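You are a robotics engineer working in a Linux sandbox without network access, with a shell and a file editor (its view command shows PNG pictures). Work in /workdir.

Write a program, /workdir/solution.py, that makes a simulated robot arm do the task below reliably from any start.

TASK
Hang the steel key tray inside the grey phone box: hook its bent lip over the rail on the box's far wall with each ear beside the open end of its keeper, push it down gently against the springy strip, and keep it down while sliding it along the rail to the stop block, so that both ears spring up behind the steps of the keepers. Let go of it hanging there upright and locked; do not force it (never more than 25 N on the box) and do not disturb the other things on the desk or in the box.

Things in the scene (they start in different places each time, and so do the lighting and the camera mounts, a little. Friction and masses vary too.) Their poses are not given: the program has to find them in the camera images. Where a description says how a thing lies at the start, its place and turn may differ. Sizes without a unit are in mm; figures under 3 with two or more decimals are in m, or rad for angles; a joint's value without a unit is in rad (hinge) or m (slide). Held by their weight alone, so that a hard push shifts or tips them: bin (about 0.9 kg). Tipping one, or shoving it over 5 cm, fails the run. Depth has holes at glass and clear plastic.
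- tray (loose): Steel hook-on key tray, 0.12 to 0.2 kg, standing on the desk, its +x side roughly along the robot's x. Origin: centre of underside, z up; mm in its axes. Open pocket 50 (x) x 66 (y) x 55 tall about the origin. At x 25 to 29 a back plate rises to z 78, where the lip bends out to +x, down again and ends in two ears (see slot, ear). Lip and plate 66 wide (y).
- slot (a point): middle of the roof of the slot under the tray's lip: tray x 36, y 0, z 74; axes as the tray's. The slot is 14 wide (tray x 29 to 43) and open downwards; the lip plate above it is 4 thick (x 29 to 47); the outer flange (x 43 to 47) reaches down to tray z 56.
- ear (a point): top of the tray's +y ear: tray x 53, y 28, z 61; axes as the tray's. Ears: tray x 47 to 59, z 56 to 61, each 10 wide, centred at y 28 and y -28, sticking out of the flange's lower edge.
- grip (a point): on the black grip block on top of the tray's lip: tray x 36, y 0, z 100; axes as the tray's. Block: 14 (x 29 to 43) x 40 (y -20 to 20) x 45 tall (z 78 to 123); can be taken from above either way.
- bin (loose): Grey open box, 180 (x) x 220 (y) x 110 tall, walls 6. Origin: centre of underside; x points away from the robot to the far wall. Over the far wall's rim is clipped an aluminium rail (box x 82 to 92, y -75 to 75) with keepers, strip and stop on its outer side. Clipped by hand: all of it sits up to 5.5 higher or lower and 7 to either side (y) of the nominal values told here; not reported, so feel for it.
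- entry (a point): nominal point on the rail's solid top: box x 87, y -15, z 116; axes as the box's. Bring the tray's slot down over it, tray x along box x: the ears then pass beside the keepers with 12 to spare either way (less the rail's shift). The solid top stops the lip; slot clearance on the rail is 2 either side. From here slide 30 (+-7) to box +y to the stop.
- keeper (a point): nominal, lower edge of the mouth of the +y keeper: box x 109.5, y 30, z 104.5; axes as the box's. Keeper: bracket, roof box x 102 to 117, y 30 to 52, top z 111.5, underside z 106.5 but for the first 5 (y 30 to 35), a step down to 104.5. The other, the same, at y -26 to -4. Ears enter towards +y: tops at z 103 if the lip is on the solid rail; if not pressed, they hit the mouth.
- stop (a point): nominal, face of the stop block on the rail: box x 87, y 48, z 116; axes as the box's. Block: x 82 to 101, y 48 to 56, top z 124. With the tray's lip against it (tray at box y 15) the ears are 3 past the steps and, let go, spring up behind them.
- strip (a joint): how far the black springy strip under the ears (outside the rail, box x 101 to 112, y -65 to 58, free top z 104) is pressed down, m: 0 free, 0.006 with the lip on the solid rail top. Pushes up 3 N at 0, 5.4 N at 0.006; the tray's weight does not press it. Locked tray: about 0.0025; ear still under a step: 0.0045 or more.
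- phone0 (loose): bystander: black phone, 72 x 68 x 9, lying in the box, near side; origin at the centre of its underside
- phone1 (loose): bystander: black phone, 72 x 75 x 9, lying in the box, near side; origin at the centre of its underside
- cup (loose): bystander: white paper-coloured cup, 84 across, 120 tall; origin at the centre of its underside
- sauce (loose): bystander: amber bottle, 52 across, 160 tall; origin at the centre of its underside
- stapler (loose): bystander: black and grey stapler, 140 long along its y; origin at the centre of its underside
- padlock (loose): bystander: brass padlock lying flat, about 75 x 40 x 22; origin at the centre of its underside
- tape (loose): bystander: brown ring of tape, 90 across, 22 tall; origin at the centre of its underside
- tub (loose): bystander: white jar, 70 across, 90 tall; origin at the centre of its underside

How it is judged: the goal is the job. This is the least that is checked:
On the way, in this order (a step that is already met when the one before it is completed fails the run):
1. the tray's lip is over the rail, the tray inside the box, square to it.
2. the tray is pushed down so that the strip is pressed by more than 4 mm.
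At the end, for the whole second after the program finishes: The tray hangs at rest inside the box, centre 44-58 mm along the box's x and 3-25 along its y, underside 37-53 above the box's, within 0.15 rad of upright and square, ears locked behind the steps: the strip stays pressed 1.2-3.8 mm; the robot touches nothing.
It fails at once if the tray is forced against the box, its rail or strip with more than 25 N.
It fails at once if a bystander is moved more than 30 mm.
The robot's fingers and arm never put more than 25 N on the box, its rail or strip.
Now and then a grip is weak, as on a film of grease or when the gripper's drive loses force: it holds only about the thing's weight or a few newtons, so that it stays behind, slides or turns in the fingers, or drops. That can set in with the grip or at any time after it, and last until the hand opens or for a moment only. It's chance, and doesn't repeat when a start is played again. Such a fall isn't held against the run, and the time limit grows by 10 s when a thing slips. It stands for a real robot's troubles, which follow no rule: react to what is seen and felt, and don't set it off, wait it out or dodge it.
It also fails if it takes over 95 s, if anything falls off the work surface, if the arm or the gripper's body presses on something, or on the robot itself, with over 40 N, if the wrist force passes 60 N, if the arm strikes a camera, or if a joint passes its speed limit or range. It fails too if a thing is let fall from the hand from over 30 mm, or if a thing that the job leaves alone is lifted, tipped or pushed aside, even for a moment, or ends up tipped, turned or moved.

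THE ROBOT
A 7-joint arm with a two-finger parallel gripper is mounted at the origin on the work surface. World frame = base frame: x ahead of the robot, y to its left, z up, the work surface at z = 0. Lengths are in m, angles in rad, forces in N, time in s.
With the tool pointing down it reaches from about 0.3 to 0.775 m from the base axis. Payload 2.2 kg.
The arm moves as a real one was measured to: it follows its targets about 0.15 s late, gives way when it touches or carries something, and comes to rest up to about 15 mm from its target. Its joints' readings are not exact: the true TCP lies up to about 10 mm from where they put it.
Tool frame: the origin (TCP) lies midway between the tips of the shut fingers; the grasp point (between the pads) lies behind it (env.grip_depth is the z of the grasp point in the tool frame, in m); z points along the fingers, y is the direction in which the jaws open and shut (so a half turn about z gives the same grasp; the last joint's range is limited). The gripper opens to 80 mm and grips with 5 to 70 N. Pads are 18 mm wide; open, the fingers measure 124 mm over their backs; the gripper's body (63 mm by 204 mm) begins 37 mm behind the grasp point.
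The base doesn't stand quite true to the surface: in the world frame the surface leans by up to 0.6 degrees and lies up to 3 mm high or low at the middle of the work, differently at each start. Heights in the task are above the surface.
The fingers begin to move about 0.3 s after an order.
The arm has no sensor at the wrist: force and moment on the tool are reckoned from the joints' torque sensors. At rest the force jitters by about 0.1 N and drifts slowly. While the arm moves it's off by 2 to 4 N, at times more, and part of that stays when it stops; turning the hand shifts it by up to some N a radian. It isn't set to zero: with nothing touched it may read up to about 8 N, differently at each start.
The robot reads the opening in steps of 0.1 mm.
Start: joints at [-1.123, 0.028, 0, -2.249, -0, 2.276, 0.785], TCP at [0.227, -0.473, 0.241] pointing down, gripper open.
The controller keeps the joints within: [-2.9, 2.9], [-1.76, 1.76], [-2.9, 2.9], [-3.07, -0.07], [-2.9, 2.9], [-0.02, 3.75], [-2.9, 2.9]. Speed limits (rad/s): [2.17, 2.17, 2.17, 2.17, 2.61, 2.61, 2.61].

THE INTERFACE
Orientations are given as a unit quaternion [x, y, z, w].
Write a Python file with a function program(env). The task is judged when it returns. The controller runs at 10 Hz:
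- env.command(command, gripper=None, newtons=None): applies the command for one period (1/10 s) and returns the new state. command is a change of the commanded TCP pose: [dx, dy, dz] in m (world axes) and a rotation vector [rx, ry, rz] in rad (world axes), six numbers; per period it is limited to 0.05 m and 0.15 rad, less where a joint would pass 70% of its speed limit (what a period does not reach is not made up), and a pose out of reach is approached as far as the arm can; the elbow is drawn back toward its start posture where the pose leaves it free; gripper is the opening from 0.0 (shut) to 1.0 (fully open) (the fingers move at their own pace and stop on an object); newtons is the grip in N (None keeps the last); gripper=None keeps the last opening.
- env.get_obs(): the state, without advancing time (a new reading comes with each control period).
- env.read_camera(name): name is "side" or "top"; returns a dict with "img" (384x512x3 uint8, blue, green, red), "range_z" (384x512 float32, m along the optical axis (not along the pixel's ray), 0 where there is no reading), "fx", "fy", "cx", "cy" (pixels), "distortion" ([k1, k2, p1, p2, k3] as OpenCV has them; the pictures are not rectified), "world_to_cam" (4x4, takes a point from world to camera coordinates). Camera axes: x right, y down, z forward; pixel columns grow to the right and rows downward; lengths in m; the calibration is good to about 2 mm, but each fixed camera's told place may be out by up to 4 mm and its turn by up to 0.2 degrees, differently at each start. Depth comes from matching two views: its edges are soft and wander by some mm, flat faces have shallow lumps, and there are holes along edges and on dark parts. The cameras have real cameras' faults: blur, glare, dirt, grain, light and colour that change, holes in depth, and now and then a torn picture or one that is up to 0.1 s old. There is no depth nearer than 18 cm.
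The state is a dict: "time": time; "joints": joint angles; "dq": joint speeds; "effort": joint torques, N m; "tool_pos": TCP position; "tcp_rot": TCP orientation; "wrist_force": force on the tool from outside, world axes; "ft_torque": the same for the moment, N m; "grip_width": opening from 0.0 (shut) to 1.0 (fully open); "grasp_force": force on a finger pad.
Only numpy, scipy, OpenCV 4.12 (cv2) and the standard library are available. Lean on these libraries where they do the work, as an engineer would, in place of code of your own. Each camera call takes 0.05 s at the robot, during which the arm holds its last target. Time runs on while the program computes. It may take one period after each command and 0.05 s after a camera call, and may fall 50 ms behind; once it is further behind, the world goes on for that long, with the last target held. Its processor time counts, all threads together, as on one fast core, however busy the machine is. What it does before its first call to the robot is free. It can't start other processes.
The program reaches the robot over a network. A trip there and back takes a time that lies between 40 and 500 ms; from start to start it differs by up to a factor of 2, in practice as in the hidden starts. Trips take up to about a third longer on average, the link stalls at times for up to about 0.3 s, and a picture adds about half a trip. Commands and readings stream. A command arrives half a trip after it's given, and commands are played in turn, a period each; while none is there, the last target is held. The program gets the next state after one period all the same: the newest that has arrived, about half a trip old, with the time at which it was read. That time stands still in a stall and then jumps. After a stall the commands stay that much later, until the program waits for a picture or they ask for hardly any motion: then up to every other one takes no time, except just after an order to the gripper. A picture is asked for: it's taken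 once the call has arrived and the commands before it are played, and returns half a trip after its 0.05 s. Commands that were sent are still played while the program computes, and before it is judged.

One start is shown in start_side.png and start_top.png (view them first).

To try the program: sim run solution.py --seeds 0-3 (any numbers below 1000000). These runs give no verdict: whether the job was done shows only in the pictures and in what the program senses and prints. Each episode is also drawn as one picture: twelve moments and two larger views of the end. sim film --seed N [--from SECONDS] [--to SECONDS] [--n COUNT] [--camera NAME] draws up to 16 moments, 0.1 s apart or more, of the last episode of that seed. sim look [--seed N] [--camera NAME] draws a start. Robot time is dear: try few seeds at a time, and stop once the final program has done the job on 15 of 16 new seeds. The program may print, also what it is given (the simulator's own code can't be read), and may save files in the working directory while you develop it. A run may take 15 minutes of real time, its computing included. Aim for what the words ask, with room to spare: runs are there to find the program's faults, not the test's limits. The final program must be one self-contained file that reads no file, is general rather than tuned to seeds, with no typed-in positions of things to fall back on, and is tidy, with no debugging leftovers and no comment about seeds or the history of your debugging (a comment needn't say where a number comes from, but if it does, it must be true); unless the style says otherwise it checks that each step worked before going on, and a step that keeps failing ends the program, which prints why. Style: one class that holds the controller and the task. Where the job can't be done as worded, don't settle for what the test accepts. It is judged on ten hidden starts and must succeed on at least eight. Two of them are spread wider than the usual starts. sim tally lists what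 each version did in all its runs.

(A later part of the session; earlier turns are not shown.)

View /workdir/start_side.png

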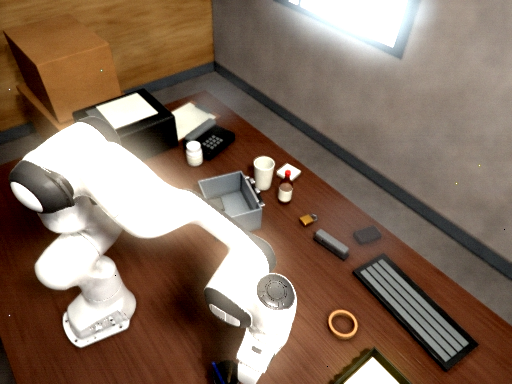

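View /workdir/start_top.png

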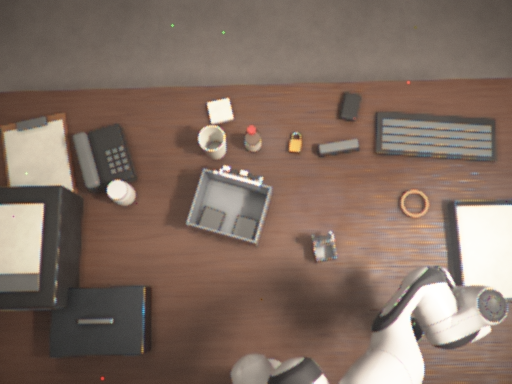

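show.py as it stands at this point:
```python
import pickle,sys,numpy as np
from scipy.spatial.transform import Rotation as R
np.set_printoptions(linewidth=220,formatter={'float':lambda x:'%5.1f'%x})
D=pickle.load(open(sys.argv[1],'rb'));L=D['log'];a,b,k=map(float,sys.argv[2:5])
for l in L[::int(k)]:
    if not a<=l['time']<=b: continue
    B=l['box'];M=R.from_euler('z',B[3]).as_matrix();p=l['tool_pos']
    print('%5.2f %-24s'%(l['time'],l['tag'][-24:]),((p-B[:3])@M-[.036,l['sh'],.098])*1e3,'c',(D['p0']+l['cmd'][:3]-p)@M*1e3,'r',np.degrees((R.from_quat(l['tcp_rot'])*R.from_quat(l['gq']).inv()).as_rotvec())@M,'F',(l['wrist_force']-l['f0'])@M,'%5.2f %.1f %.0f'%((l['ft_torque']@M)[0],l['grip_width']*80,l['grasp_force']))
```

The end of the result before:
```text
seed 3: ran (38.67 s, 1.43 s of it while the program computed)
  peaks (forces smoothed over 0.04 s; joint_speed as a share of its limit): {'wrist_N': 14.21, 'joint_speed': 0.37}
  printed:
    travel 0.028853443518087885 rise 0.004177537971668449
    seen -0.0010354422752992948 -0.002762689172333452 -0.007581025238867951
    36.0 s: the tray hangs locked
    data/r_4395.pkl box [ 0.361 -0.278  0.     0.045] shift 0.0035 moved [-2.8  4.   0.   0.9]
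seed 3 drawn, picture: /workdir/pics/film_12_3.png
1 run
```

```bash
cd /workdir; python3 show.py data/r_4395.pkl 6 17 3;python3 show.py data/r_4395.pkl 17 33 1
```

View /workdir/pics/film_12_3.png

```text
 6.21 grasp/settle             [128.1 511.0  41.1] c [  3.4   0.5   5.8] r [  0.1   1.1   0.6] F [ -0.9  -1.6   0.5] -0.07 52.0 0
 6.53 grasp/settle             [130.2 510.9  43.1] c [  2.0   0.8   5.6] r [ -0.2   0.4   0.7] F [ -1.2  -1.1   1.1] -0.01 52.0 0
 6.81 grasp/settle             [131.7 510.9  45.0] c [  0.2   1.0   4.4] r [ -0.4  -0.1   0.6] F [ -1.7  -0.8   1.6]  0.02 52.0 0
 7.12 grasp/settle             [132.4 510.9  45.7] c [ -1.5   1.3   3.6] r [ -0.6  -0.3   0.4] F [ -2.2  -1.5   1.3] -0.03 52.0 0
 7.42 grasp/settle             [132.1 511.5  45.5] c [ -2.4   0.9   3.4] r [ -0.4  -0.2  -0.1] F [ -2.3  -1.6   0.9] -0.05 52.0 0
 7.72 grasp/move               [131.7 512.0  45.2] c [ -2.0   0.4  -5.6] r [ -0.2  -0.1  -0.6] F [  0.2  -0.3  -0.1] -0.06 52.0 0
 8.01 grasp/move               [129.1 510.8  41.3] c [  0.5   1.6 -21.8] r [ -0.3  -0.1  -0.8] F [  0.4  -0.1  -0.1] -0.07 52.0 0
 8.31 grasp/move               [127.0 510.1  22.2] c [  2.7   2.3 -17.2] r [ -0.2  -0.1  -0.8] F [  0.4  -1.0  -0.8] -0.12 52.0 0
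 8.62 grasp/settle/wait        [127.1 510.2   4.9] c [  2.6   2.3  -1.1] r [ -0.1  -0.1  -0.8] F [  0.2   0.3  -2.5] -0.10 52.0 0
 8.90 grasp/settle             [127.4 510.4   3.9] c [  2.8   2.2  -0.7] r [ -0.1  -0.2  -0.9] F [  0.1   0.6  -1.9] -0.08 52.0 0
 9.22 grasp/settle             [127.4 510.4   3.7] c [  4.3   2.7  -2.6] r [ -0.1  -0.3  -1.1] F [ -0.0   0.7  -1.9] -0.07 52.0 0
 9.52 grasp/settle             [127.2 510.4   2.9] c [  5.9   3.2  -3.7] r [ -0.1  -0.2  -1.2] F [  0.0   0.6  -1.6] -0.06 52.0 0
 9.79 grasp/settle             [127.7 510.6   1.0] c [  7.0   3.6  -2.9] r [ -0.1  -0.2  -0.9] F [  0.1   0.5  -1.3] -0.07 52.0 0
10.12 grasp/settle             [129.8 511.3  -0.4] c [  5.8   3.2  -1.8] r [  0.1  -0.1  -0.3] F [  0.2   0.7  -0.8] -0.04 52.0 0
10.41 grasp                    [131.0 511.8  -0.8] c [  4.7   2.7  -1.3] r [  0.1  -0.1   0.1] F [ -0.3   0.1  -1.4] -0.10 52.0 0
10.72 grasp                    [131.2 511.9  -0.8] c [  4.5   2.6  -1.3] r [  0.1  -0.1   0.2] F [ -0.5   0.1  -1.3] -0.09 42.1 0
11.03 grasp                    [131.5 511.9  -0.8] c [  4.2   2.6  -1.3] r [  0.2  -0.2   0.2] F [ -0.8  -0.5  -3.2] -0.16 13.6 60
11.32 carry/move               [131.6 512.0  -0.9] c [  4.1   2.6   2.4] r [ -0.0  -0.2   0.2] F [ -0.5  -0.1  -1.0] -0.16 13.6 59
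11.62 carry/move               [132.8 512.6   0.1] c [  2.9   1.9  49.6] r [  0.1  -0.3   0.2] F [ -1.0   0.4  -3.5] -0.11 13.6 59
11.93 carry/move               [144.0 516.7  39.6] c [ -8.3  -2.2  77.4] r [  0.6  -1.8   0.2] F [  0.9   1.0  -3.9] -0.07 13.6 59
12.22 carry/move               [141.7 515.7 115.4] c [ -6.0  -1.2  32.5] r [  0.5  -2.1   0.1] F [ -1.0  -0.8  -1.8] -0.18 13.6 59
12.52 carry/move               [138.1 513.7 145.6] c [ -8.7 -34.5   2.3] r [  0.3  -1.9  -0.1] F [ -0.9   0.2  -2.4] -0.11 13.6 59
12.81 carry/move               [139.6 484.5 140.8] c [-27.2 -101.6   7.1] r [ -0.3  -1.0  -0.4] F [ -0.5   2.1  -1.0]  0.18 13.6 59
13.12 carry/move               [124.0 375.8 141.5] c [-34.9 -124.4   6.4] r [ -0.8   0.3  -1.0] F [ -0.1  -0.9  -1.5] -0.09 13.6 59
13.39 carry/move               [ 96.7 256.9 144.2] c [-30.9 -137.1   3.7] r [  0.4   0.9  -1.7] F [  0.5  -0.5  -3.0] -0.30 13.6 60
13.72 carry/move               [ 60.3 117.4 145.6] c [-11.5 -94.0   2.3] r [  1.4   0.4  -1.6] F [ -0.1  -1.2  -3.8] -0.30 13.6 60
14.02 carry/move               [ 38.5  24.7 150.4] c [  4.1 -36.6  -2.5] r [  0.4  -0.5  -0.7] F [  0.7  -0.7  -1.7] -0.25 13.6 60
14.32 carry/move               [ 36.9 -12.6 145.7] c [  6.3  -1.5   0.4] r [ -0.1  -0.2  -0.1] F [ -0.0  -1.0  -3.3] -0.27 13.6 60
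14.62 carry/move               [ 40.1 -12.3 144.6] c [  3.2  -1.8 -22.2] r [ -0.2  -0.1   0.3] F [ -0.7  -0.3  -3.0] -0.18 13.6 60
14.93 carry/move               [ 38.3 -12.1 124.2] c [  4.9  -2.0 -35.0] r [  0.6   1.1   0.3] F [ -0.1  -0.8  -2.2] -0.21 13.6 60
15.22 carry/move               [ 38.9 -12.6  88.7] c [  4.3  -1.5 -14.8] r [  0.6   1.6   0.4] F [  0.4  -0.6  -2.3] -0.13 13.6 60
15.52 carry/settle/wait        [ 39.7 -12.9  80.7] c [  3.5  -1.2  -6.7] r [  0.6   1.3   0.4] F [  1.2  -0.5  -2.3] -0.19 13.6 60
15.82 carry/settle             [ 39.8 -13.0  72.3] c [  2.6  -1.9   2.3] r [  0.7   1.3   0.4] F [  2.5  -0.7  -1.1] -0.16 13.6 60
16.12 carry/settle             [ 40.3 -13.3  72.1] c [  0.5  -2.6   4.6] r [  0.7   1.1   0.3] F [  1.7  -0.7  -1.5] -0.16 13.6 60
16.39 carry/settle             [ 40.9 -15.9  72.5] c [ -2.0  -0.4   6.2] r [  0.6   0.6   0.1] F [  1.2  -0.9  -1.2] -0.16 13.6 60
16.71 carry/settle             [ 40.7 -17.8  72.3] c [ -3.9   2.4   8.4] r [  0.3  -0.0  -0.1] F [  0.3  -0.7  -2.1] -0.17 13.6 60
17.02 carry/settle             [ 38.9 -17.0  74.7] c [ -3.8   3.1   7.5] r [  0.2  -0.6  -0.3] F [ -0.1  -0.2  -2.2] -0.14 13.6 60
17.12 carry/settle             [ 38.3 -16.5  75.4] c [ -3.5   2.9   7.1] r [  0.2  -0.7  -0.3] F [  0.3  -0.1  -1.8] -0.12 13.6 60
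17.22 hook/lower               [ 37.8 -15.8  76.1] c [ -3.2   2.4   5.3] r [  0.3  -0.8  -0.3] F [  0.9   0.8   0.6] -0.08 13.6 60
17.32 hook/lower               [ 37.3 -15.0  76.7] c [ -2.9   1.8   3.6] r [  0.3  -0.9  -0.3] F [  0.8   0.7   0.5] -0.08 13.6 60
17.43 hook/lower               [ 36.9 -14.3  77.3] c [ -2.6   1.1   1.9] r [  0.3  -0.9  -0.2] F [ -0.0   1.0   0.8] -0.07 13.6 60
17.52 hook/lower               [ 36.6 -13.7  77.6] c [ -2.3   0.4   0.5] r [  0.3  -0.9  -0.2] F [  0.4   0.9   0.2] -0.09 13.6 60
17.62 hook/lower               [ 36.2 -13.3  77.4] c [ -1.8  -0.2  -0.4] r [  0.3  -0.9  -0.0] F [  0.6   0.8   0.5] -0.08 13.6 60
17.73 hook/lower               [ 35.6 -12.8  76.7] c [ -1.0  -1.0  -0.8] r [  0.3  -0.7   0.1] F [  0.9   0.9   0.6] -0.07 13.6 60
17.82 hook/lower               [ 35.0 -12.4  76.1] c [ -0.2  -1.8  -1.3] r [  0.3  -0.6   0.3] F [  1.2   1.0   0.3] -0.07 13.6 60
17.92 hook/lower               [ 34.6 -12.2  75.6] c [  0.6  -2.5  -2.0] r [  0.3  -0.5   0.4] F [  1.2   1.1   0.6] -0.06 13.6 60
18.02 hook/lower               [ 34.2 -12.0  75.3] c [  1.4  -3.2  -2.7] r [  0.2  -0.4   0.6] F [  1.0   0.9   0.6] -0.06 13.6 60
18.12 hook/lower               [ 33.8 -12.0  75.0] c [  2.4  -3.8  -3.5] r [  0.2  -0.3   0.8] F [  1.1   0.4   0.7] -0.09 13.6 60
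18.20 hook/lower               [ 33.5 -12.0  74.8] c [  3.2  -4.3  -4.4] r [  0.1  -0.2   0.9] F [  1.6  -0.1   0.7] -0.12 13.6 60
18.32 hook/lower               [ 33.2 -12.1  74.3] c [  4.1  -4.8  -5.0] r [  0.0  -0.1   1.0] F [  2.0  -0.3   1.2] -0.12 13.6 60
18.41 hook/lower               [ 33.2 -12.3  73.6] c [  4.9  -5.1  -5.4] r [  0.0  -0.1   1.1] F [  2.0  -0.9   0.8] -0.17 13.6 60
18.49 hook/lower               [ 33.1 -12.5  72.6] c [  5.6  -5.4  -5.5] r [ -0.0  -0.0   1.2] F [  1.9  -1.0   0.5] -0.19 13.6 60
18.61 hook/lower               [ 33.2 -12.7  70.9] c [  6.2  -5.6  -4.9] r [ -0.1  -0.0   1.2] F [  2.0  -0.5   0.3] -0.16 13.6 60
18.72 hook/lower               [ 33.3 -13.0  69.4] c [  6.8  -5.7  -4.5] r [ -0.1   0.0   1.2] F [  1.4   0.1   0.2] -0.12 13.6 60
18.82 hook/lower               [ 33.5 -13.2  68.2] c [  7.3  -5.9  -4.4] r [ -0.2   0.0   1.1] F [  1.9   0.2  -0.1] -0.13 13.6 60
18.93 hook/lower               [ 33.7 -13.3  67.1] c [  7.7  -6.1  -4.4] r [ -0.2  -0.0   1.0] F [  1.6   0.2   0.1] -0.13 13.6 60
19.02 hook/lower               [ 34.0 -13.5  66.0] c [  8.0  -6.2  -4.4] r [ -0.2  -0.0   0.8] F [  1.2  -0.3  -0.1] -0.16 13.6 60
19.10 hook/lower               [ 34.3 -13.6  65.2] c [  8.2  -6.4  -4.7] r [ -0.2  -0.0   0.6] F [  1.3   0.1  -0.1] -0.13 13.6 60
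19.21 hook/lower               [ 35.0 -14.1  64.3] c [  8.0  -6.1  -4.9] r [ -0.2  -0.0   0.4] F [  0.2   0.2   2.9]  0.07 13.6 60
19.32 hook/lower               [ 36.0 -14.7  64.3] c [  7.4  -5.7  -6.0] r [ -0.3  -0.1   0.2] F [ -0.1  -0.2   3.3]  0.02 13.6 60
19.42 hook/wait                [ 36.6 -15.1  64.3] c [  7.0  -5.3  -6.0] r [ -0.3  -0.1   0.0] F [ -0.2  -0.4   3.8]  0.04 13.6 60
19.52 hook/wait                [ 37.1 -15.5  64.2] c [  6.6  -4.9  -5.9] r [ -0.3  -0.1  -0.1] F [ -0.5  -0.2   4.6]  0.10 13.6 60
19.61 hook/wait                [ 37.5 -15.8  64.1] c [  6.1  -4.5  -5.8] r [ -0.3  -0.2  -0.2] F [ -0.7  -0.3   5.5]  0.12 13.6 60
19.73 hook/push_over_rail      [ 38.0 -16.2  64.0] c [  6.2  -4.0  -5.5] r [ -0.3  -0.2  -0.3] F [ -0.7  -0.0   7.1]  0.24 13.6 60
19.82 hook/push_over_rail      [ 38.4 -16.4  64.0] c [  6.4  -3.6  -5.2] r [ -0.3  -0.2  -0.4] F [ -0.6   0.2   6.8]  0.22 13.6 60
19.93 hook/push_over_rail      [ 38.6 -16.5  64.0] c [  6.6  -3.2  -4.7] r [ -0.3  -0.2  -0.4] F [ -0.4   0.5   7.2]  0.26 13.6 60
20.00 hook/push_over_rail      [ 38.7 -16.6  64.0] c [  7.0  -2.8  -4.3] r [ -0.3  -0.2  -0.4] F [ -0.4   0.7   7.4]  0.27 13.6 60
20.12 hook/push_over_rail      [ 39.0 -16.7  64.0] c [  7.4  -2.5  -3.9] r [ -0.2  -0.3  -0.4] F [ -0.7   0.1   6.6]  0.14 13.6 60
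20.23 hook/push_over_rail      [ 39.5 -16.7  64.0] c [  7.6  -2.1  -3.5] r [ -0.2  -0.3  -0.4] F [ -1.1  -0.0   6.5]  0.10 13.6 60
20.32 hook/push_over_rail      [ 40.2 -16.8  64.1] c [  7.6  -1.8  -3.2] r [ -0.2  -0.3  -0.3] F [ -1.5  -0.2   5.9]  0.04 13.6 60
20.43 hook/push_over_rail      [ 41.0 -16.7  64.1] c [  7.6  -1.5  -2.8] r [ -0.2  -0.4  -0.3] F [ -1.6   0.0   5.2]  0.01 13.6 60
20.52 hook/push_over_rail      [ 41.8 -16.6  64.1] c [  7.5  -1.3  -2.6] r [ -0.3  -0.4  -0.2] F [ -1.2  -0.2   4.5] -0.04 13.6 60
20.62 hook/push_over_rail      [ 42.7 -16.4  64.1] c [  7.3  -1.2  -2.5] r [ -0.3  -0.4  -0.2] F [ -0.7  -0.5   4.2] -0.08 13.6 60
20.73 hook/push_over_rail      [ 43.7 -16.2  64.2] c [  7.0  -1.2  -2.4] r [ -0.3  -0.5  -0.1] F [ -1.1  -0.2   4.6] -0.04 13.6 60
20.82 hook/push_over_rail      [ 44.6 -15.9  64.2] c [  6.7  -1.2  -2.3] r [ -0.3  -0.5  -0.0] F [ -1.1  -0.5   3.8] -0.09 13.6 60
20.93 hook/push_over_rail      [ 45.7 -15.6  64.2] c [  6.2  -1.4  -2.3] r [ -0.3  -0.5   0.0] F [ -0.2  -0.4   3.4] -0.09 13.6 60
21.02 hook/push_over_rail      [ 46.7 -15.4  64.2] c [  5.8  -1.5  -2.3] r [ -0.3  -0.6   0.1] F [ -0.3  -0.0   3.4] -0.06 13.6 60
21.12 hook/push_over_rail      [ 47.7 -15.2  64.2] c [  5.3  -1.6  -2.3] r [ -0.3  -0.6   0.1] F [ -0.6  -0.0   3.4] -0.05 13.6 60
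21.21 hook/push_over_rail      [ 48.5 -15.0  64.2] c [  4.9  -1.7  -2.3] r [ -0.3  -0.6   0.1] F [ -0.6  -0.2   3.6] -0.04 13.6 60
21.32 hook/push_over_rail      [ 49.5 -14.9  64.2] c [  4.3  -1.8  -2.3] r [ -0.3  -0.6   0.2] F [ -0.6  -0.3   4.3] -0.01 13.6 60
21.41 hook/push_over_rail      [ 50.2 -14.9  64.2] c [  3.9  -1.9  -2.2] r [ -0.3  -0.7   0.2] F [ -0.1  -0.8   4.0] -0.06 13.6 60
21.52 hook/push_over_rail      [ 51.1 -14.9  64.2] c [  3.4  -1.9  -2.1] r [ -0.3  -0.7   0.1] F [  0.1  -0.5   4.1] -0.03 13.6 60
21.62 hook/push_over_rail      [ 51.8 -14.9  64.1] c [  3.0  -1.9  -2.0] r [ -0.4  -0.7   0.1] F [ -0.5  -0.8   3.9] -0.04 13.6 60
21.72 hook/push_over_rail      [ 52.5 -15.0  63.9] c [  2.6  -1.9  -1.8] r [ -0.4  -0.7   0.1] F [  1.1  -0.7   2.6] -0.13 13.6 60
21.82 hook/push_over_rail      [ 53.5 -14.6  62.7] c [  1.9  -2.2  -0.6] r [ -0.3  -0.6   0.1] F [  1.0  -0.1   1.4] -0.09 13.6 60
21.92 hook/push_over_rail      [ 53.7 -14.4  60.8] c [  1.9  -2.5   1.2] r [ -0.3  -0.4   0.1] F [  1.1  -0.0   0.8] -0.09 13.6 60
22.02 hook/push_over_rail      [ 53.9 -14.6  59.6] c [  2.3  -2.3   2.4] r [ -0.2  -0.3   0.1] F [  1.0   0.1   0.4] -0.11 13.6 60
22.12 hook/lower               [ 54.1 -14.9  59.6] c [  1.8  -2.0   1.2] r [ -0.1  -0.1   0.0] F [  0.7  -0.2   0.1] -0.15 13.6 60
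22.23 hook/lower               [ 54.3 -15.0  60.1] c [  1.4  -2.0  -0.4] r [ -0.1  -0.0  -0.0] F [  0.7  -0.2   0.6] -0.13 13.6 60
22.32 hook/lower               [ 54.6 -14.9  60.4] c [  1.0  -2.0  -1.7] r [  0.0   0.1  -0.0] F [  0.9   0.3   0.7] -0.10 13.6 60
22.43 hook/lower               [ 55.0 -14.9  60.3] c [  0.5  -2.1  -2.7] r [  0.0   0.1  -0.0] F [  0.6   0.3   0.8] -0.10 13.6 60
22.52 hook/lower               [ 55.1 -14.9  59.8] c [  0.1  -2.1  -3.3] r [  0.1   0.2  -0.0] F [  0.8  -0.1   0.9] -0.12 13.6 60
22.62 hook/lower               [ 54.7 -14.9  58.7] c [  0.2  -2.2  -3.3] r [  0.1   0.3  -0.1] F [  0.5  -0.3   0.5] -0.14 13.6 60
22.72 hook/lower               [ 54.3 -14.8  57.4] c [  0.5  -2.2  -3.2] r [  0.2   0.4  -0.1] F [  1.2  -0.1   0.8] -0.13 13.6 60
22.82 hook/lower               [ 54.4 -14.7  56.6] c [  0.3  -2.4  -3.4] r [  0.3   0.5  -0.1] F [  1.2   0.4   0.8] -0.10 13.6 60
22.91 hook/lower               [ 54.4 -14.6  55.8] c [  0.2  -2.5  -3.8] r [  0.3   0.5  -0.1] F [  1.8   0.4   0.9] -0.11 13.6 60
23.01 hook/lower               [ 54.4 -14.5  55.1] c [  0.1  -2.7  -4.1] r [  0.3   0.6  -0.0] F [  2.8  -0.1   0.9] -0.15 13.6 60
23.11 hook/lower               [ 54.3 -14.4  54.4] c [ -0.0  -2.9  -4.5] r [  0.4   0.6  -0.0] F [  3.2   0.1   1.0] -0.14 13.6 60
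23.23 hook/lower               [ 54.3 -14.2  53.6] c [ -0.1  -3.2  -4.8] r [  0.4   0.7  -0.0] F [  3.9   0.7   1.1] -0.12 13.6 60
23.31 hook/lower               [ 54.3 -14.1  53.0] c [ -0.2  -3.5  -5.3] r [  0.5   0.7  -0.0] F [  4.6   0.4   0.9] -0.15 13.6 60
23.42 hook/lower               [ 54.3 -14.0  52.5] c [ -0.4  -3.7  -5.9] r [  0.5   0.8  -0.0] F [  3.6   0.6   2.7] -0.03 13.6 60
23.52 hook/lower               [ 54.3 -14.0  52.4] c [ -0.5  -3.9  -7.0] r [  0.5   0.8  -0.0] F [  3.6   0.9   3.0]  0.02 13.6 60
23.62 hook/lower               [ 54.3 -14.0  52.4] c [ -0.6  -4.1  -8.0] r [  0.5   0.8  -0.0] F [  3.8   1.0   3.5]  0.02 13.6 60
23.73 hook/lower               [ 54.2 -14.0  52.1] c [ -0.6  -4.3  -8.9] r [  0.5   0.8  -0.0] F [  4.2   1.2   3.8]  0.03 13.6 60
23.82 hook/lower               [ 54.3 -14.1  51.6] c [ -0.8  -4.4  -9.4] r [  0.5   0.8  -0.0] F [  3.4   1.5   4.1]  0.08 13.6 60
23.92 hook/lower               [ 54.3 -14.4  50.6] c [ -0.9  -4.2  -9.5] r [  0.5   0.7  -0.1] F [  2.7   1.5   4.6]  0.13 13.6 60
24.02 hook/lower               [ 54.4 -14.9  49.5] c [ -1.1  -3.8  -9.6] r [  0.5   0.7  -0.1] F [  2.5   1.7   5.1]  0.19 13.6 60
24.11 hook/lower               [ 54.4 -15.3  48.7] c [ -1.3  -3.4  -9.8] r [  0.4   0.7  -0.1] F [  2.5   1.8   5.0]  0.21 13.6 60
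24.23 hook/lower               [ 54.4 -15.9  47.6] c [ -1.4  -2.8  -9.9] r [  0.4   0.6  -0.2] F [  1.4   2.0   5.5]  0.26 13.6 60
24.32 hook/lower               [ 54.4 -16.1  46.8] c [ -1.5  -2.4 -10.1] r [  0.3   0.5  -0.2] F [  1.3   2.6   6.0]  0.34 13.6 60
24.42 hook/lower               [ 54.3 -16.2  46.1] c [ -1.5  -2.1 -10.5] r [  0.2   0.3  -0.2] F [  0.3   3.0   8.9]  0.49 13.6 60
24.52 hook/wait                [ 54.4 -16.4  46.0] c [ -1.7  -1.7 -10.7] r [  0.2   0.3  -0.2] F [  0.1   3.3   9.8]  0.63 13.6 60
24.61 hook/wait                [ 54.4 -16.5  45.9] c [ -1.8  -1.3 -10.7] r [  0.1   0.2  -0.2] F [ -0.7   3.7  12.2]  0.77 13.6 60
24.72 hook/wait                [ 54.5 -16.7  45.7] c [ -2.1  -0.8 -10.4] r [  0.0   0.1  -0.3] F [ -1.4   3.9  14.3]  0.87 13.6 60
24.82 hook/wait                [ 54.6 -16.9  45.7] c [ -2.3  -0.4 -10.0] r [ -0.0  -0.0  -0.3] F [ -1.8   4.0  15.4]  0.91 13.6 60
24.92 lock/wait                [ 54.6 -16.8  45.7] c [ -2.4  -0.1  -9.4] r [ -0.1  -0.1  -0.3] F [ -1.8   3.8  15.3]  0.89 13.6 60
25.02 lock/wait                [ 54.5 -16.8  45.7] c [ -2.6   0.2  -8.8] r [ -0.1  -0.2  -0.3] F [ -1.6   3.9  15.3]  0.87 13.6 60
25.12 lock/wait                [ 54.5 -16.8  45.7] c [ -2.7   0.5  -8.1] r [ -0.2  -0.2  -0.3] F [ -1.6   3.7  15.1]  0.83 13.6 60
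25.23 lock/slide_to_stop       [ 54.4 -16.8  45.7] c [ -2.8   1.4  -7.5] r [ -0.2  -0.3  -0.3] F [ -1.3   3.4  14.6]  0.77 13.6 60
25.32 lock/slide_to_stop       [ 54.4 -16.7  45.7] c [ -2.9   2.3  -6.9] r [ -0.2  -0.3  -0.3] F [ -1.1   3.0  14.0]  0.68 13.6 60
25.43 lock/slide_to_stop       [ 54.4 -16.7  45.7] c [ -3.0   3.1  -6.5] r [ -0.2  -0.3  -0.3] F [ -1.0   2.6  13.3]  0.60 13.6 60
25.52 lock/slide_to_stop       [ 54.4 -16.7  45.7] c [ -3.1   4.0  -6.0] r [ -0.2  -0.3  -0.3] F [ -0.9   2.4  12.8]  0.54 13.6 60
25.62 lock/slide_to_stop       [ 54.4 -16.6  45.8] c [ -3.3   4.9  -5.7] r [ -0.2  -0.3  -0.3] F [ -0.6   1.4  12.0]  0.32 13.6 60
25.73 lock/slide_to_stop       [ 54.4 -16.6  45.8] c [ -3.4   5.7  -5.4] r [ -0.2  -0.3  -0.2] F [ -0.5   0.8  11.5]  0.18 13.6 60
25.82 lock/slide_to_stop       [ 54.4 -16.5  45.8] c [ -3.6   6.5  -5.2] r [ -0.2  -0.3  -0.2] F [ -0.3   0.2  10.9]  0.03 13.6 60
25.91 lock/slide_to_stop       [ 54.4 -16.5  45.8] c [ -3.7   7.4  -5.1] r [ -0.3  -0.3  -0.1] F [ -0.2  -0.5  10.6] -0.08 13.6 60
26.02 lock/slide_to_stop       [ 54.4 -16.3  45.9] c [ -3.8   8.2  -5.1] r [ -0.3  -0.3  -0.1] F [  0.1  -1.1   9.7] -0.30 13.6 60
26.12 lock/slide_to_stop       [ 54.5 -16.2  45.9] c [ -4.0   8.9  -5.1] r [ -0.3  -0.3  -0.0] F [  0.1  -0.9   9.6] -0.31 13.6 60
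26.22 lock/slide_to_stop       [ 54.6 -15.6  45.9] c [ -4.2   9.2  -5.2] r [ -0.3  -0.3   0.0] F [  0.2  -1.0   9.1] -0.33 13.6 60
26.32 lock/slide_to_stop       [ 54.6 -14.7  45.9] c [ -4.4   9.2  -5.2] r [ -0.3  -0.3   0.1] F [  0.2  -1.1   8.8] -0.34 13.6 60
26.42 lock/slide_to_stop       [ 54.6 -13.7  45.9] c [ -4.6   9.1  -5.3] r [ -0.2  -0.3   0.2] F [  0.5  -1.3   8.9] -0.33 13.6 60
26.52 lock/slide_to_stop       [ 54.6 -12.8  45.9] c [ -4.7   9.1  -5.4] r [ -0.2  -0.2   0.2] F [  0.6  -1.1   8.6] -0.32 13.6 60
26.62 lock/slide_to_stop       [ 54.5 -12.1  45.9] c [ -4.8   9.3  -5.6] r [ -0.2  -0.2   0.3] F [  1.0  -1.1   9.0] -0.32 13.6 60
26.72 lock/slide_to_stop       [ 54.4 -11.3  45.8] c [ -4.9   9.5  -5.7] r [ -0.1  -0.2   0.4] F [  0.9  -1.5   8.9] -0.36 13.6 60
26.82 lock/slide_to_stop       [ 54.4 -10.5  45.8] c [ -5.0   9.5  -5.8] r [ -0.1  -0.2   0.4] F [  0.9  -1.9   8.7] -0.40 13.6 60
26.93 lock/slide_to_stop       [ 54.3  -9.8  45.8] c [ -5.0   9.7  -5.9] r [ -0.1  -0.2   0.5] F [  1.1  -2.1   9.2] -0.41 13.6 60
27.02 lock/slide_to_stop       [ 54.2  -9.1  45.8] c [ -5.0  10.0  -6.0] r [ -0.1  -0.2   0.5] F [  1.1  -2.0   9.3] -0.42 13.6 60
27.12 lock/slide_to_stop       [ 54.0  -8.3  45.8] c [ -4.9  10.1  -6.1] r [ -0.0  -0.2   0.5] F [  1.3  -2.2   9.4] -0.45 13.6 60
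27.19 lock/slide_to_stop       [ 54.0  -7.8  45.8] c [ -4.9  10.4  -6.2] r [ -0.0  -0.2   0.5] F [  1.3  -2.8   9.3] -0.49 13.6 60
27.32 lock/slide_to_stop       [ 53.8  -6.7  45.8] c [ -4.8  10.3  -6.3] r [  0.0  -0.1   0.4] F [  0.9  -3.0   9.0] -0.54 13.6 60
27.43 lock/slide_to_stop       [ 53.8  -6.0  45.8] c [ -4.8  10.4  -6.4] r [  0.0  -0.1   0.4] F [  0.6  -3.4   8.8] -0.61 13.6 60
27.52 lock/slide_to_stop       [ 53.8  -5.3  45.7] c [ -4.8  10.7  -6.5] r [  0.1  -0.1   0.3] F [  0.4  -3.1   8.7] -0.61 13.6 60
27.62 lock/slide_to_stop       [ 53.8  -4.5  45.7] c [ -4.9  10.7  -6.6] r [  0.1  -0.1   0.2] F [  0.8  -3.3   8.4] -0.67 13.6 60
27.73 lock/slide_to_stop       [ 53.9  -3.7  45.7] c [ -5.0  10.8  -6.8] r [  0.1  -0.1   0.1] F [  1.2  -3.8   8.4] -0.70 13.6 60
27.82 lock/slide_to_stop       [ 53.9  -2.9  45.7] c [ -5.0  10.9  -7.0] r [  0.1  -0.1   0.0] F [  0.7  -4.3   8.4] -0.75 13.6 60
27.90 lock/slide_to_stop       [ 53.9  -2.3  45.7] c [ -5.1  11.2  -7.2] r [  0.1  -0.1  -0.0] F [  1.1  -4.5   8.9] -0.75 13.6 60
28.02 lock/slide_to_stop       [ 54.0  -1.4  45.7] c [ -5.2  11.2  -7.3] r [  0.1  -0.1  -0.1] F [  1.1  -4.8   9.1] -0.78 13.6 60
28.12 lock/slide_to_stop       [ 54.0  -0.5  45.7] c [ -5.3  11.2  -7.5] r [  0.1  -0.0  -0.2] F [  0.6  -4.5   9.1] -0.76 13.6 60
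28.23 lock/slide_to_stop       [ 54.1   0.4  45.7] c [ -5.4  11.2  -7.6] r [  0.1   0.0  -0.2] F [  1.0  -4.7   9.4] -0.78 13.6 60
28.30 lock/slide_to_stop       [ 54.1   1.1  45.7] c [ -5.5  11.4  -7.6] r [  0.1   0.0  -0.2] F [  1.4  -4.6   9.5] -0.78 13.6 60
28.43 lock/slide_to_stop       [ 54.1   2.2  45.7] c [ -5.6  11.2  -7.7] r [  0.1   0.1  -0.2] F [  1.8  -4.3   9.5] -0.78 13.6 60
28.51 lock/slide_to_stop       [ 54.1   2.9  45.7] c [ -5.6  11.4  -7.8] r [  0.1   0.1  -0.2] F [  1.8  -4.0   9.8] -0.76 13.6 60
28.62 lock/slide_to_stop       [ 54.1   3.8  45.7] c [ -5.7  11.4  -7.8] r [  0.1   0.1  -0.2] F [  2.2  -3.9   9.5] -0.74 13.6 60
28.72 lock/slide_to_stop       [ 54.1   4.7  45.7] c [ -5.8  11.4  -7.8] r [  0.0   0.1  -0.2] F [  2.0  -3.6   9.9] -0.70 13.6 60
28.82 lock/slide_to_stop       [ 54.1   5.6  45.7] c [ -5.8  11.4  -7.9] r [  0.0   0.1  -0.2] F [  2.2  -3.1   9.8] -0.67 13.6 60
28.92 lock/slide_to_stop       [ 54.1   6.5  45.7] c [ -5.9  11.4  -7.9] r [ -0.0   0.1  -0.1] F [  2.5  -3.4   9.6] -0.68 13.6 60
29.02 lock/slide_to_stop       [ 54.1   7.5  45.7] c [ -5.9  11.3  -7.9] r [ -0.0   0.1  -0.1] F [  2.8  -3.6  10.0] -0.68 13.6 60
29.12 lock/slide_to_stop       [ 54.0   8.4  45.7] c [ -6.0  11.3  -7.9] r [ -0.0   0.0  -0.0] F [  2.2  -3.5  10.3] -0.68 13.6 60
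29.23 lock/slide_to_stop       [ 54.0   8.5  45.7] c [ -6.0  12.1  -7.9] r [ -0.1  -0.0  -0.0] F [  2.5  -4.1   9.7] -0.85 13.6 60
29.32 lock/slide_to_stop       [ 54.0   8.6  45.7] c [ -6.1  13.0  -7.9] r [ -0.2  -0.1  -0.0] F [  2.2  -4.7   9.9] -0.95 13.6 60
29.43 lock/slide_to_stop       [ 54.0   8.6  45.7] c [ -6.1  13.8  -8.0] r [ -0.2  -0.1   0.0] F [  2.5  -5.3  10.0] -1.09 13.6 60
29.52 lock/slide_to_stop       [ 54.0   8.7  45.7] c [ -6.2  14.6  -8.0] r [ -0.3  -0.2   0.0] F [  2.8  -6.0   9.9] -1.24 13.6 60
29.59 lock/slide_to_stop       [ 53.9   9.0  45.7] c [ -6.2  15.2  -8.0] r [ -0.3  -0.2   0.0] F [  2.7  -5.6  10.2] -1.15 13.6 60
29.68 lock/slide_to_stop/wait  [ 53.8   9.8  45.7] c [ -6.0  14.5  -8.0] r [ -0.3  -0.1   0.1] F [  2.8  -5.7  10.7] -1.16 13.6 60
29.82 lock/slide_to_stop/wait  [ 53.5  11.1  45.7] c [ -5.8  13.1  -7.9] r [ -0.3  -0.1   0.2] F [  2.1  -5.5  11.0] -1.14 13.6 60
29.93 lock/slide_to_stop/wait  [ 53.3  12.1  45.7] c [ -5.6  12.2  -7.8] r [ -0.3  -0.1   0.3] F [  2.4  -5.5  11.3] -1.10 13.6 60
30.02 lock/spring_up           [ 53.1  12.9  45.7] c [ -5.3  10.5  -7.0] r [ -0.3  -0.1   0.4] F [  2.6  -5.3  11.6] -1.09 13.6 60
30.12 lock/spring_up           [ 53.0  13.6  45.7] c [ -5.1   9.0  -6.2] r [ -0.2  -0.0   0.4] F [  2.4  -5.4  11.7] -1.06 13.6 60
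30.21 lock/spring_up           [ 53.0  13.7  45.7] c [ -4.9   8.1  -5.4] r [ -0.2  -0.0   0.5] F [  2.4  -5.4  11.6] -1.06 13.6 60
30.31 lock/spring_up           [ 53.0  13.7  45.7] c [ -4.8   7.3  -4.6] r [ -0.2  -0.0   0.5] F [  2.4  -5.4  11.6] -1.06 13.6 60
30.42 lock/spring_up           [ 53.0  13.7  45.8] c [ -4.7   6.5  -3.9] r [ -0.2  -0.0   0.5] F [  2.5  -5.4  10.8] -1.07 13.6 60
30.52 lock/spring_up           [ 53.0  13.7  45.8] c [ -4.5   5.7  -3.1] r [ -0.2  -0.0   0.5] F [  2.6  -5.5  10.1] -1.08 13.6 60
30.62 lock/spring_up           [ 53.0  13.7  45.8] c [ -4.4   4.9  -2.3] r [ -0.2  -0.0   0.5] F [  2.8  -5.5   9.3] -1.09 13.6 60
30.73 lock/spring_up           [ 53.0  13.7  45.8] c [ -4.3   4.1  -1.5] r [ -0.2  -0.0   0.5] F [  2.9  -5.5   8.7] -1.09 13.6 60
30.82 lock/spring_up           [ 53.0  13.7  45.9] c [ -4.2   3.3  -0.8] r [ -0.2  -0.0   0.5] F [  3.0  -5.2   8.1] -1.05 13.6 60
30.89 lock/spring_up           [ 53.0  13.7  45.9] c [ -4.0   2.5   0.0] r [ -0.2  -0.0   0.4] F [  3.1  -4.9   7.8] -0.98 13.6 60
31.02 lock/spring_up           [ 53.0  13.6  45.9] c [ -3.9   1.8   0.8] r [ -0.2  -0.1   0.4] F [  3.4  -4.2   7.0] -0.86 13.6 60
31.12 lock/spring_up           [ 53.0  13.6  46.0] c [ -3.8   1.0   1.5] r [ -0.3  -0.1   0.4] F [  3.5  -3.7   6.3] -0.74 13.6 60
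31.23 lock/spring_up           [ 53.0  13.5  46.0] c [ -3.7   0.3   2.3] r [ -0.3  -0.1   0.4] F [  3.4  -3.0   5.7] -0.58 13.6 60
31.32 lock/spring_up           [ 53.1  13.5  46.1] c [ -3.6  -0.2   3.0] r [ -0.3  -0.1   0.4] F [  3.4  -2.3   5.4] -0.40 13.6 60
31.43 lock/spring_up           [ 53.2  13.4  46.1] c [ -3.6  -0.4   3.7] r [ -0.3  -0.1   0.3] F [  2.9  -1.4   5.3] -0.22 13.6 60
31.52 lock/spring_up           [ 53.2  13.3  46.3] c [ -3.6  -0.3   4.4] r [ -0.3  -0.1   0.2] F [  2.7  -0.5   5.2] -0.05 13.6 60
31.62 lock/spring_up           [ 53.3  13.2  46.7] c [ -3.6  -0.2   4.8] r [ -0.3  -0.1   0.1] F [  2.1   0.2   5.3]  0.15 13.6 60
31.71 lock/spring_up           [ 53.5  13.1  47.1] c [ -3.7  -0.1   5.2] r [ -0.3  -0.2   0.0] F [  1.3   0.9   5.5]  0.33 13.6 60
31.81 lock/spring_up           [ 53.5  13.0  47.6] c [ -3.7   0.0   5.5] r [ -0.3  -0.2  -0.1] F [  1.2   0.8   5.4]  0.36 13.6 60
31.91 lock/spring_up           [ 53.5  12.9  48.1] c [ -3.7   0.1   5.8] r [ -0.4  -0.2  -0.1] F [  1.5   0.9   4.8]  0.32 13.6 60
32.02 lock/spring_up           [ 53.5  13.0  48.8] c [ -3.6   0.1   5.9] r [ -0.4  -0.2  -0.2] F [  2.1   1.3   4.4]  0.33 13.6 60
32.12 lock/spring_up           [ 53.5  13.0  49.4] c [ -3.6   0.1   6.1] r [ -0.4  -0.2  -0.2] F [  2.0   1.3   4.1]  0.30 13.6 60
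32.23 lock/spring_up           [ 53.5  12.9  49.5] c [ -3.5   0.1   6.8] r [ -0.3  -0.2  -0.2] F [  3.3   0.6   1.3]  0.19 13.6 60
32.33 lock/spring_up           [ 53.5  12.9  49.6] c [ -3.5   0.1   7.5] r [ -0.3  -0.2  -0.2] F [  3.6  -0.0  -0.3]  0.08 13.6 60
32.42 lock/spring_up/wait      [ 53.4  12.9  49.7] c [ -3.4   0.2   7.4] r [ -0.3  -0.2  -0.2] F [  3.6  -0.2  -0.8]  0.05 13.6 60
32.52 lock/spring_up/wait      [ 53.1  12.8  49.8] c [ -3.0   0.2   7.3] r [ -0.2  -0.1  -0.3] F [  3.0  -0.5  -1.7]  0.02 13.6 60
32.62 lock/spring_up/wait      [ 52.8  12.8  49.9] c [ -2.6   0.2   7.2] r [ -0.1   0.1  -0.3] F [  2.7  -0.7  -2.3] -0.01 13.6 60
32.72 lock/spring_up/wait      [ 52.5  12.9  49.9] c [ -2.2   0.2   7.2] r [ -0.1   0.2  -0.3] F [  2.8  -0.6  -2.5] -0.03 13.6 60
32.82 let_go                   [ 52.2  12.9  49.9] c [ -1.9   0.1   7.2] r [ -0.0   0.3  -0.3] F [  2.9  -0.8  -2.7] -0.09 13.6 60
32.90 let_go/wait              [ 52.1  12.9  50.0] c [ -1.8   0.1   7.1] r [  0.0   0.3  -0.3] F [  3.1  -0.8  -2.8] -0.10 13.6 60
33.00 let_go/wait              [ 52.0  12.9  50.0] c [ -1.7   0.1   7.1] r [  0.0   0.3  -0.3] F [  3.0  -0.6  -2.7] -0.11 13.6 60
```

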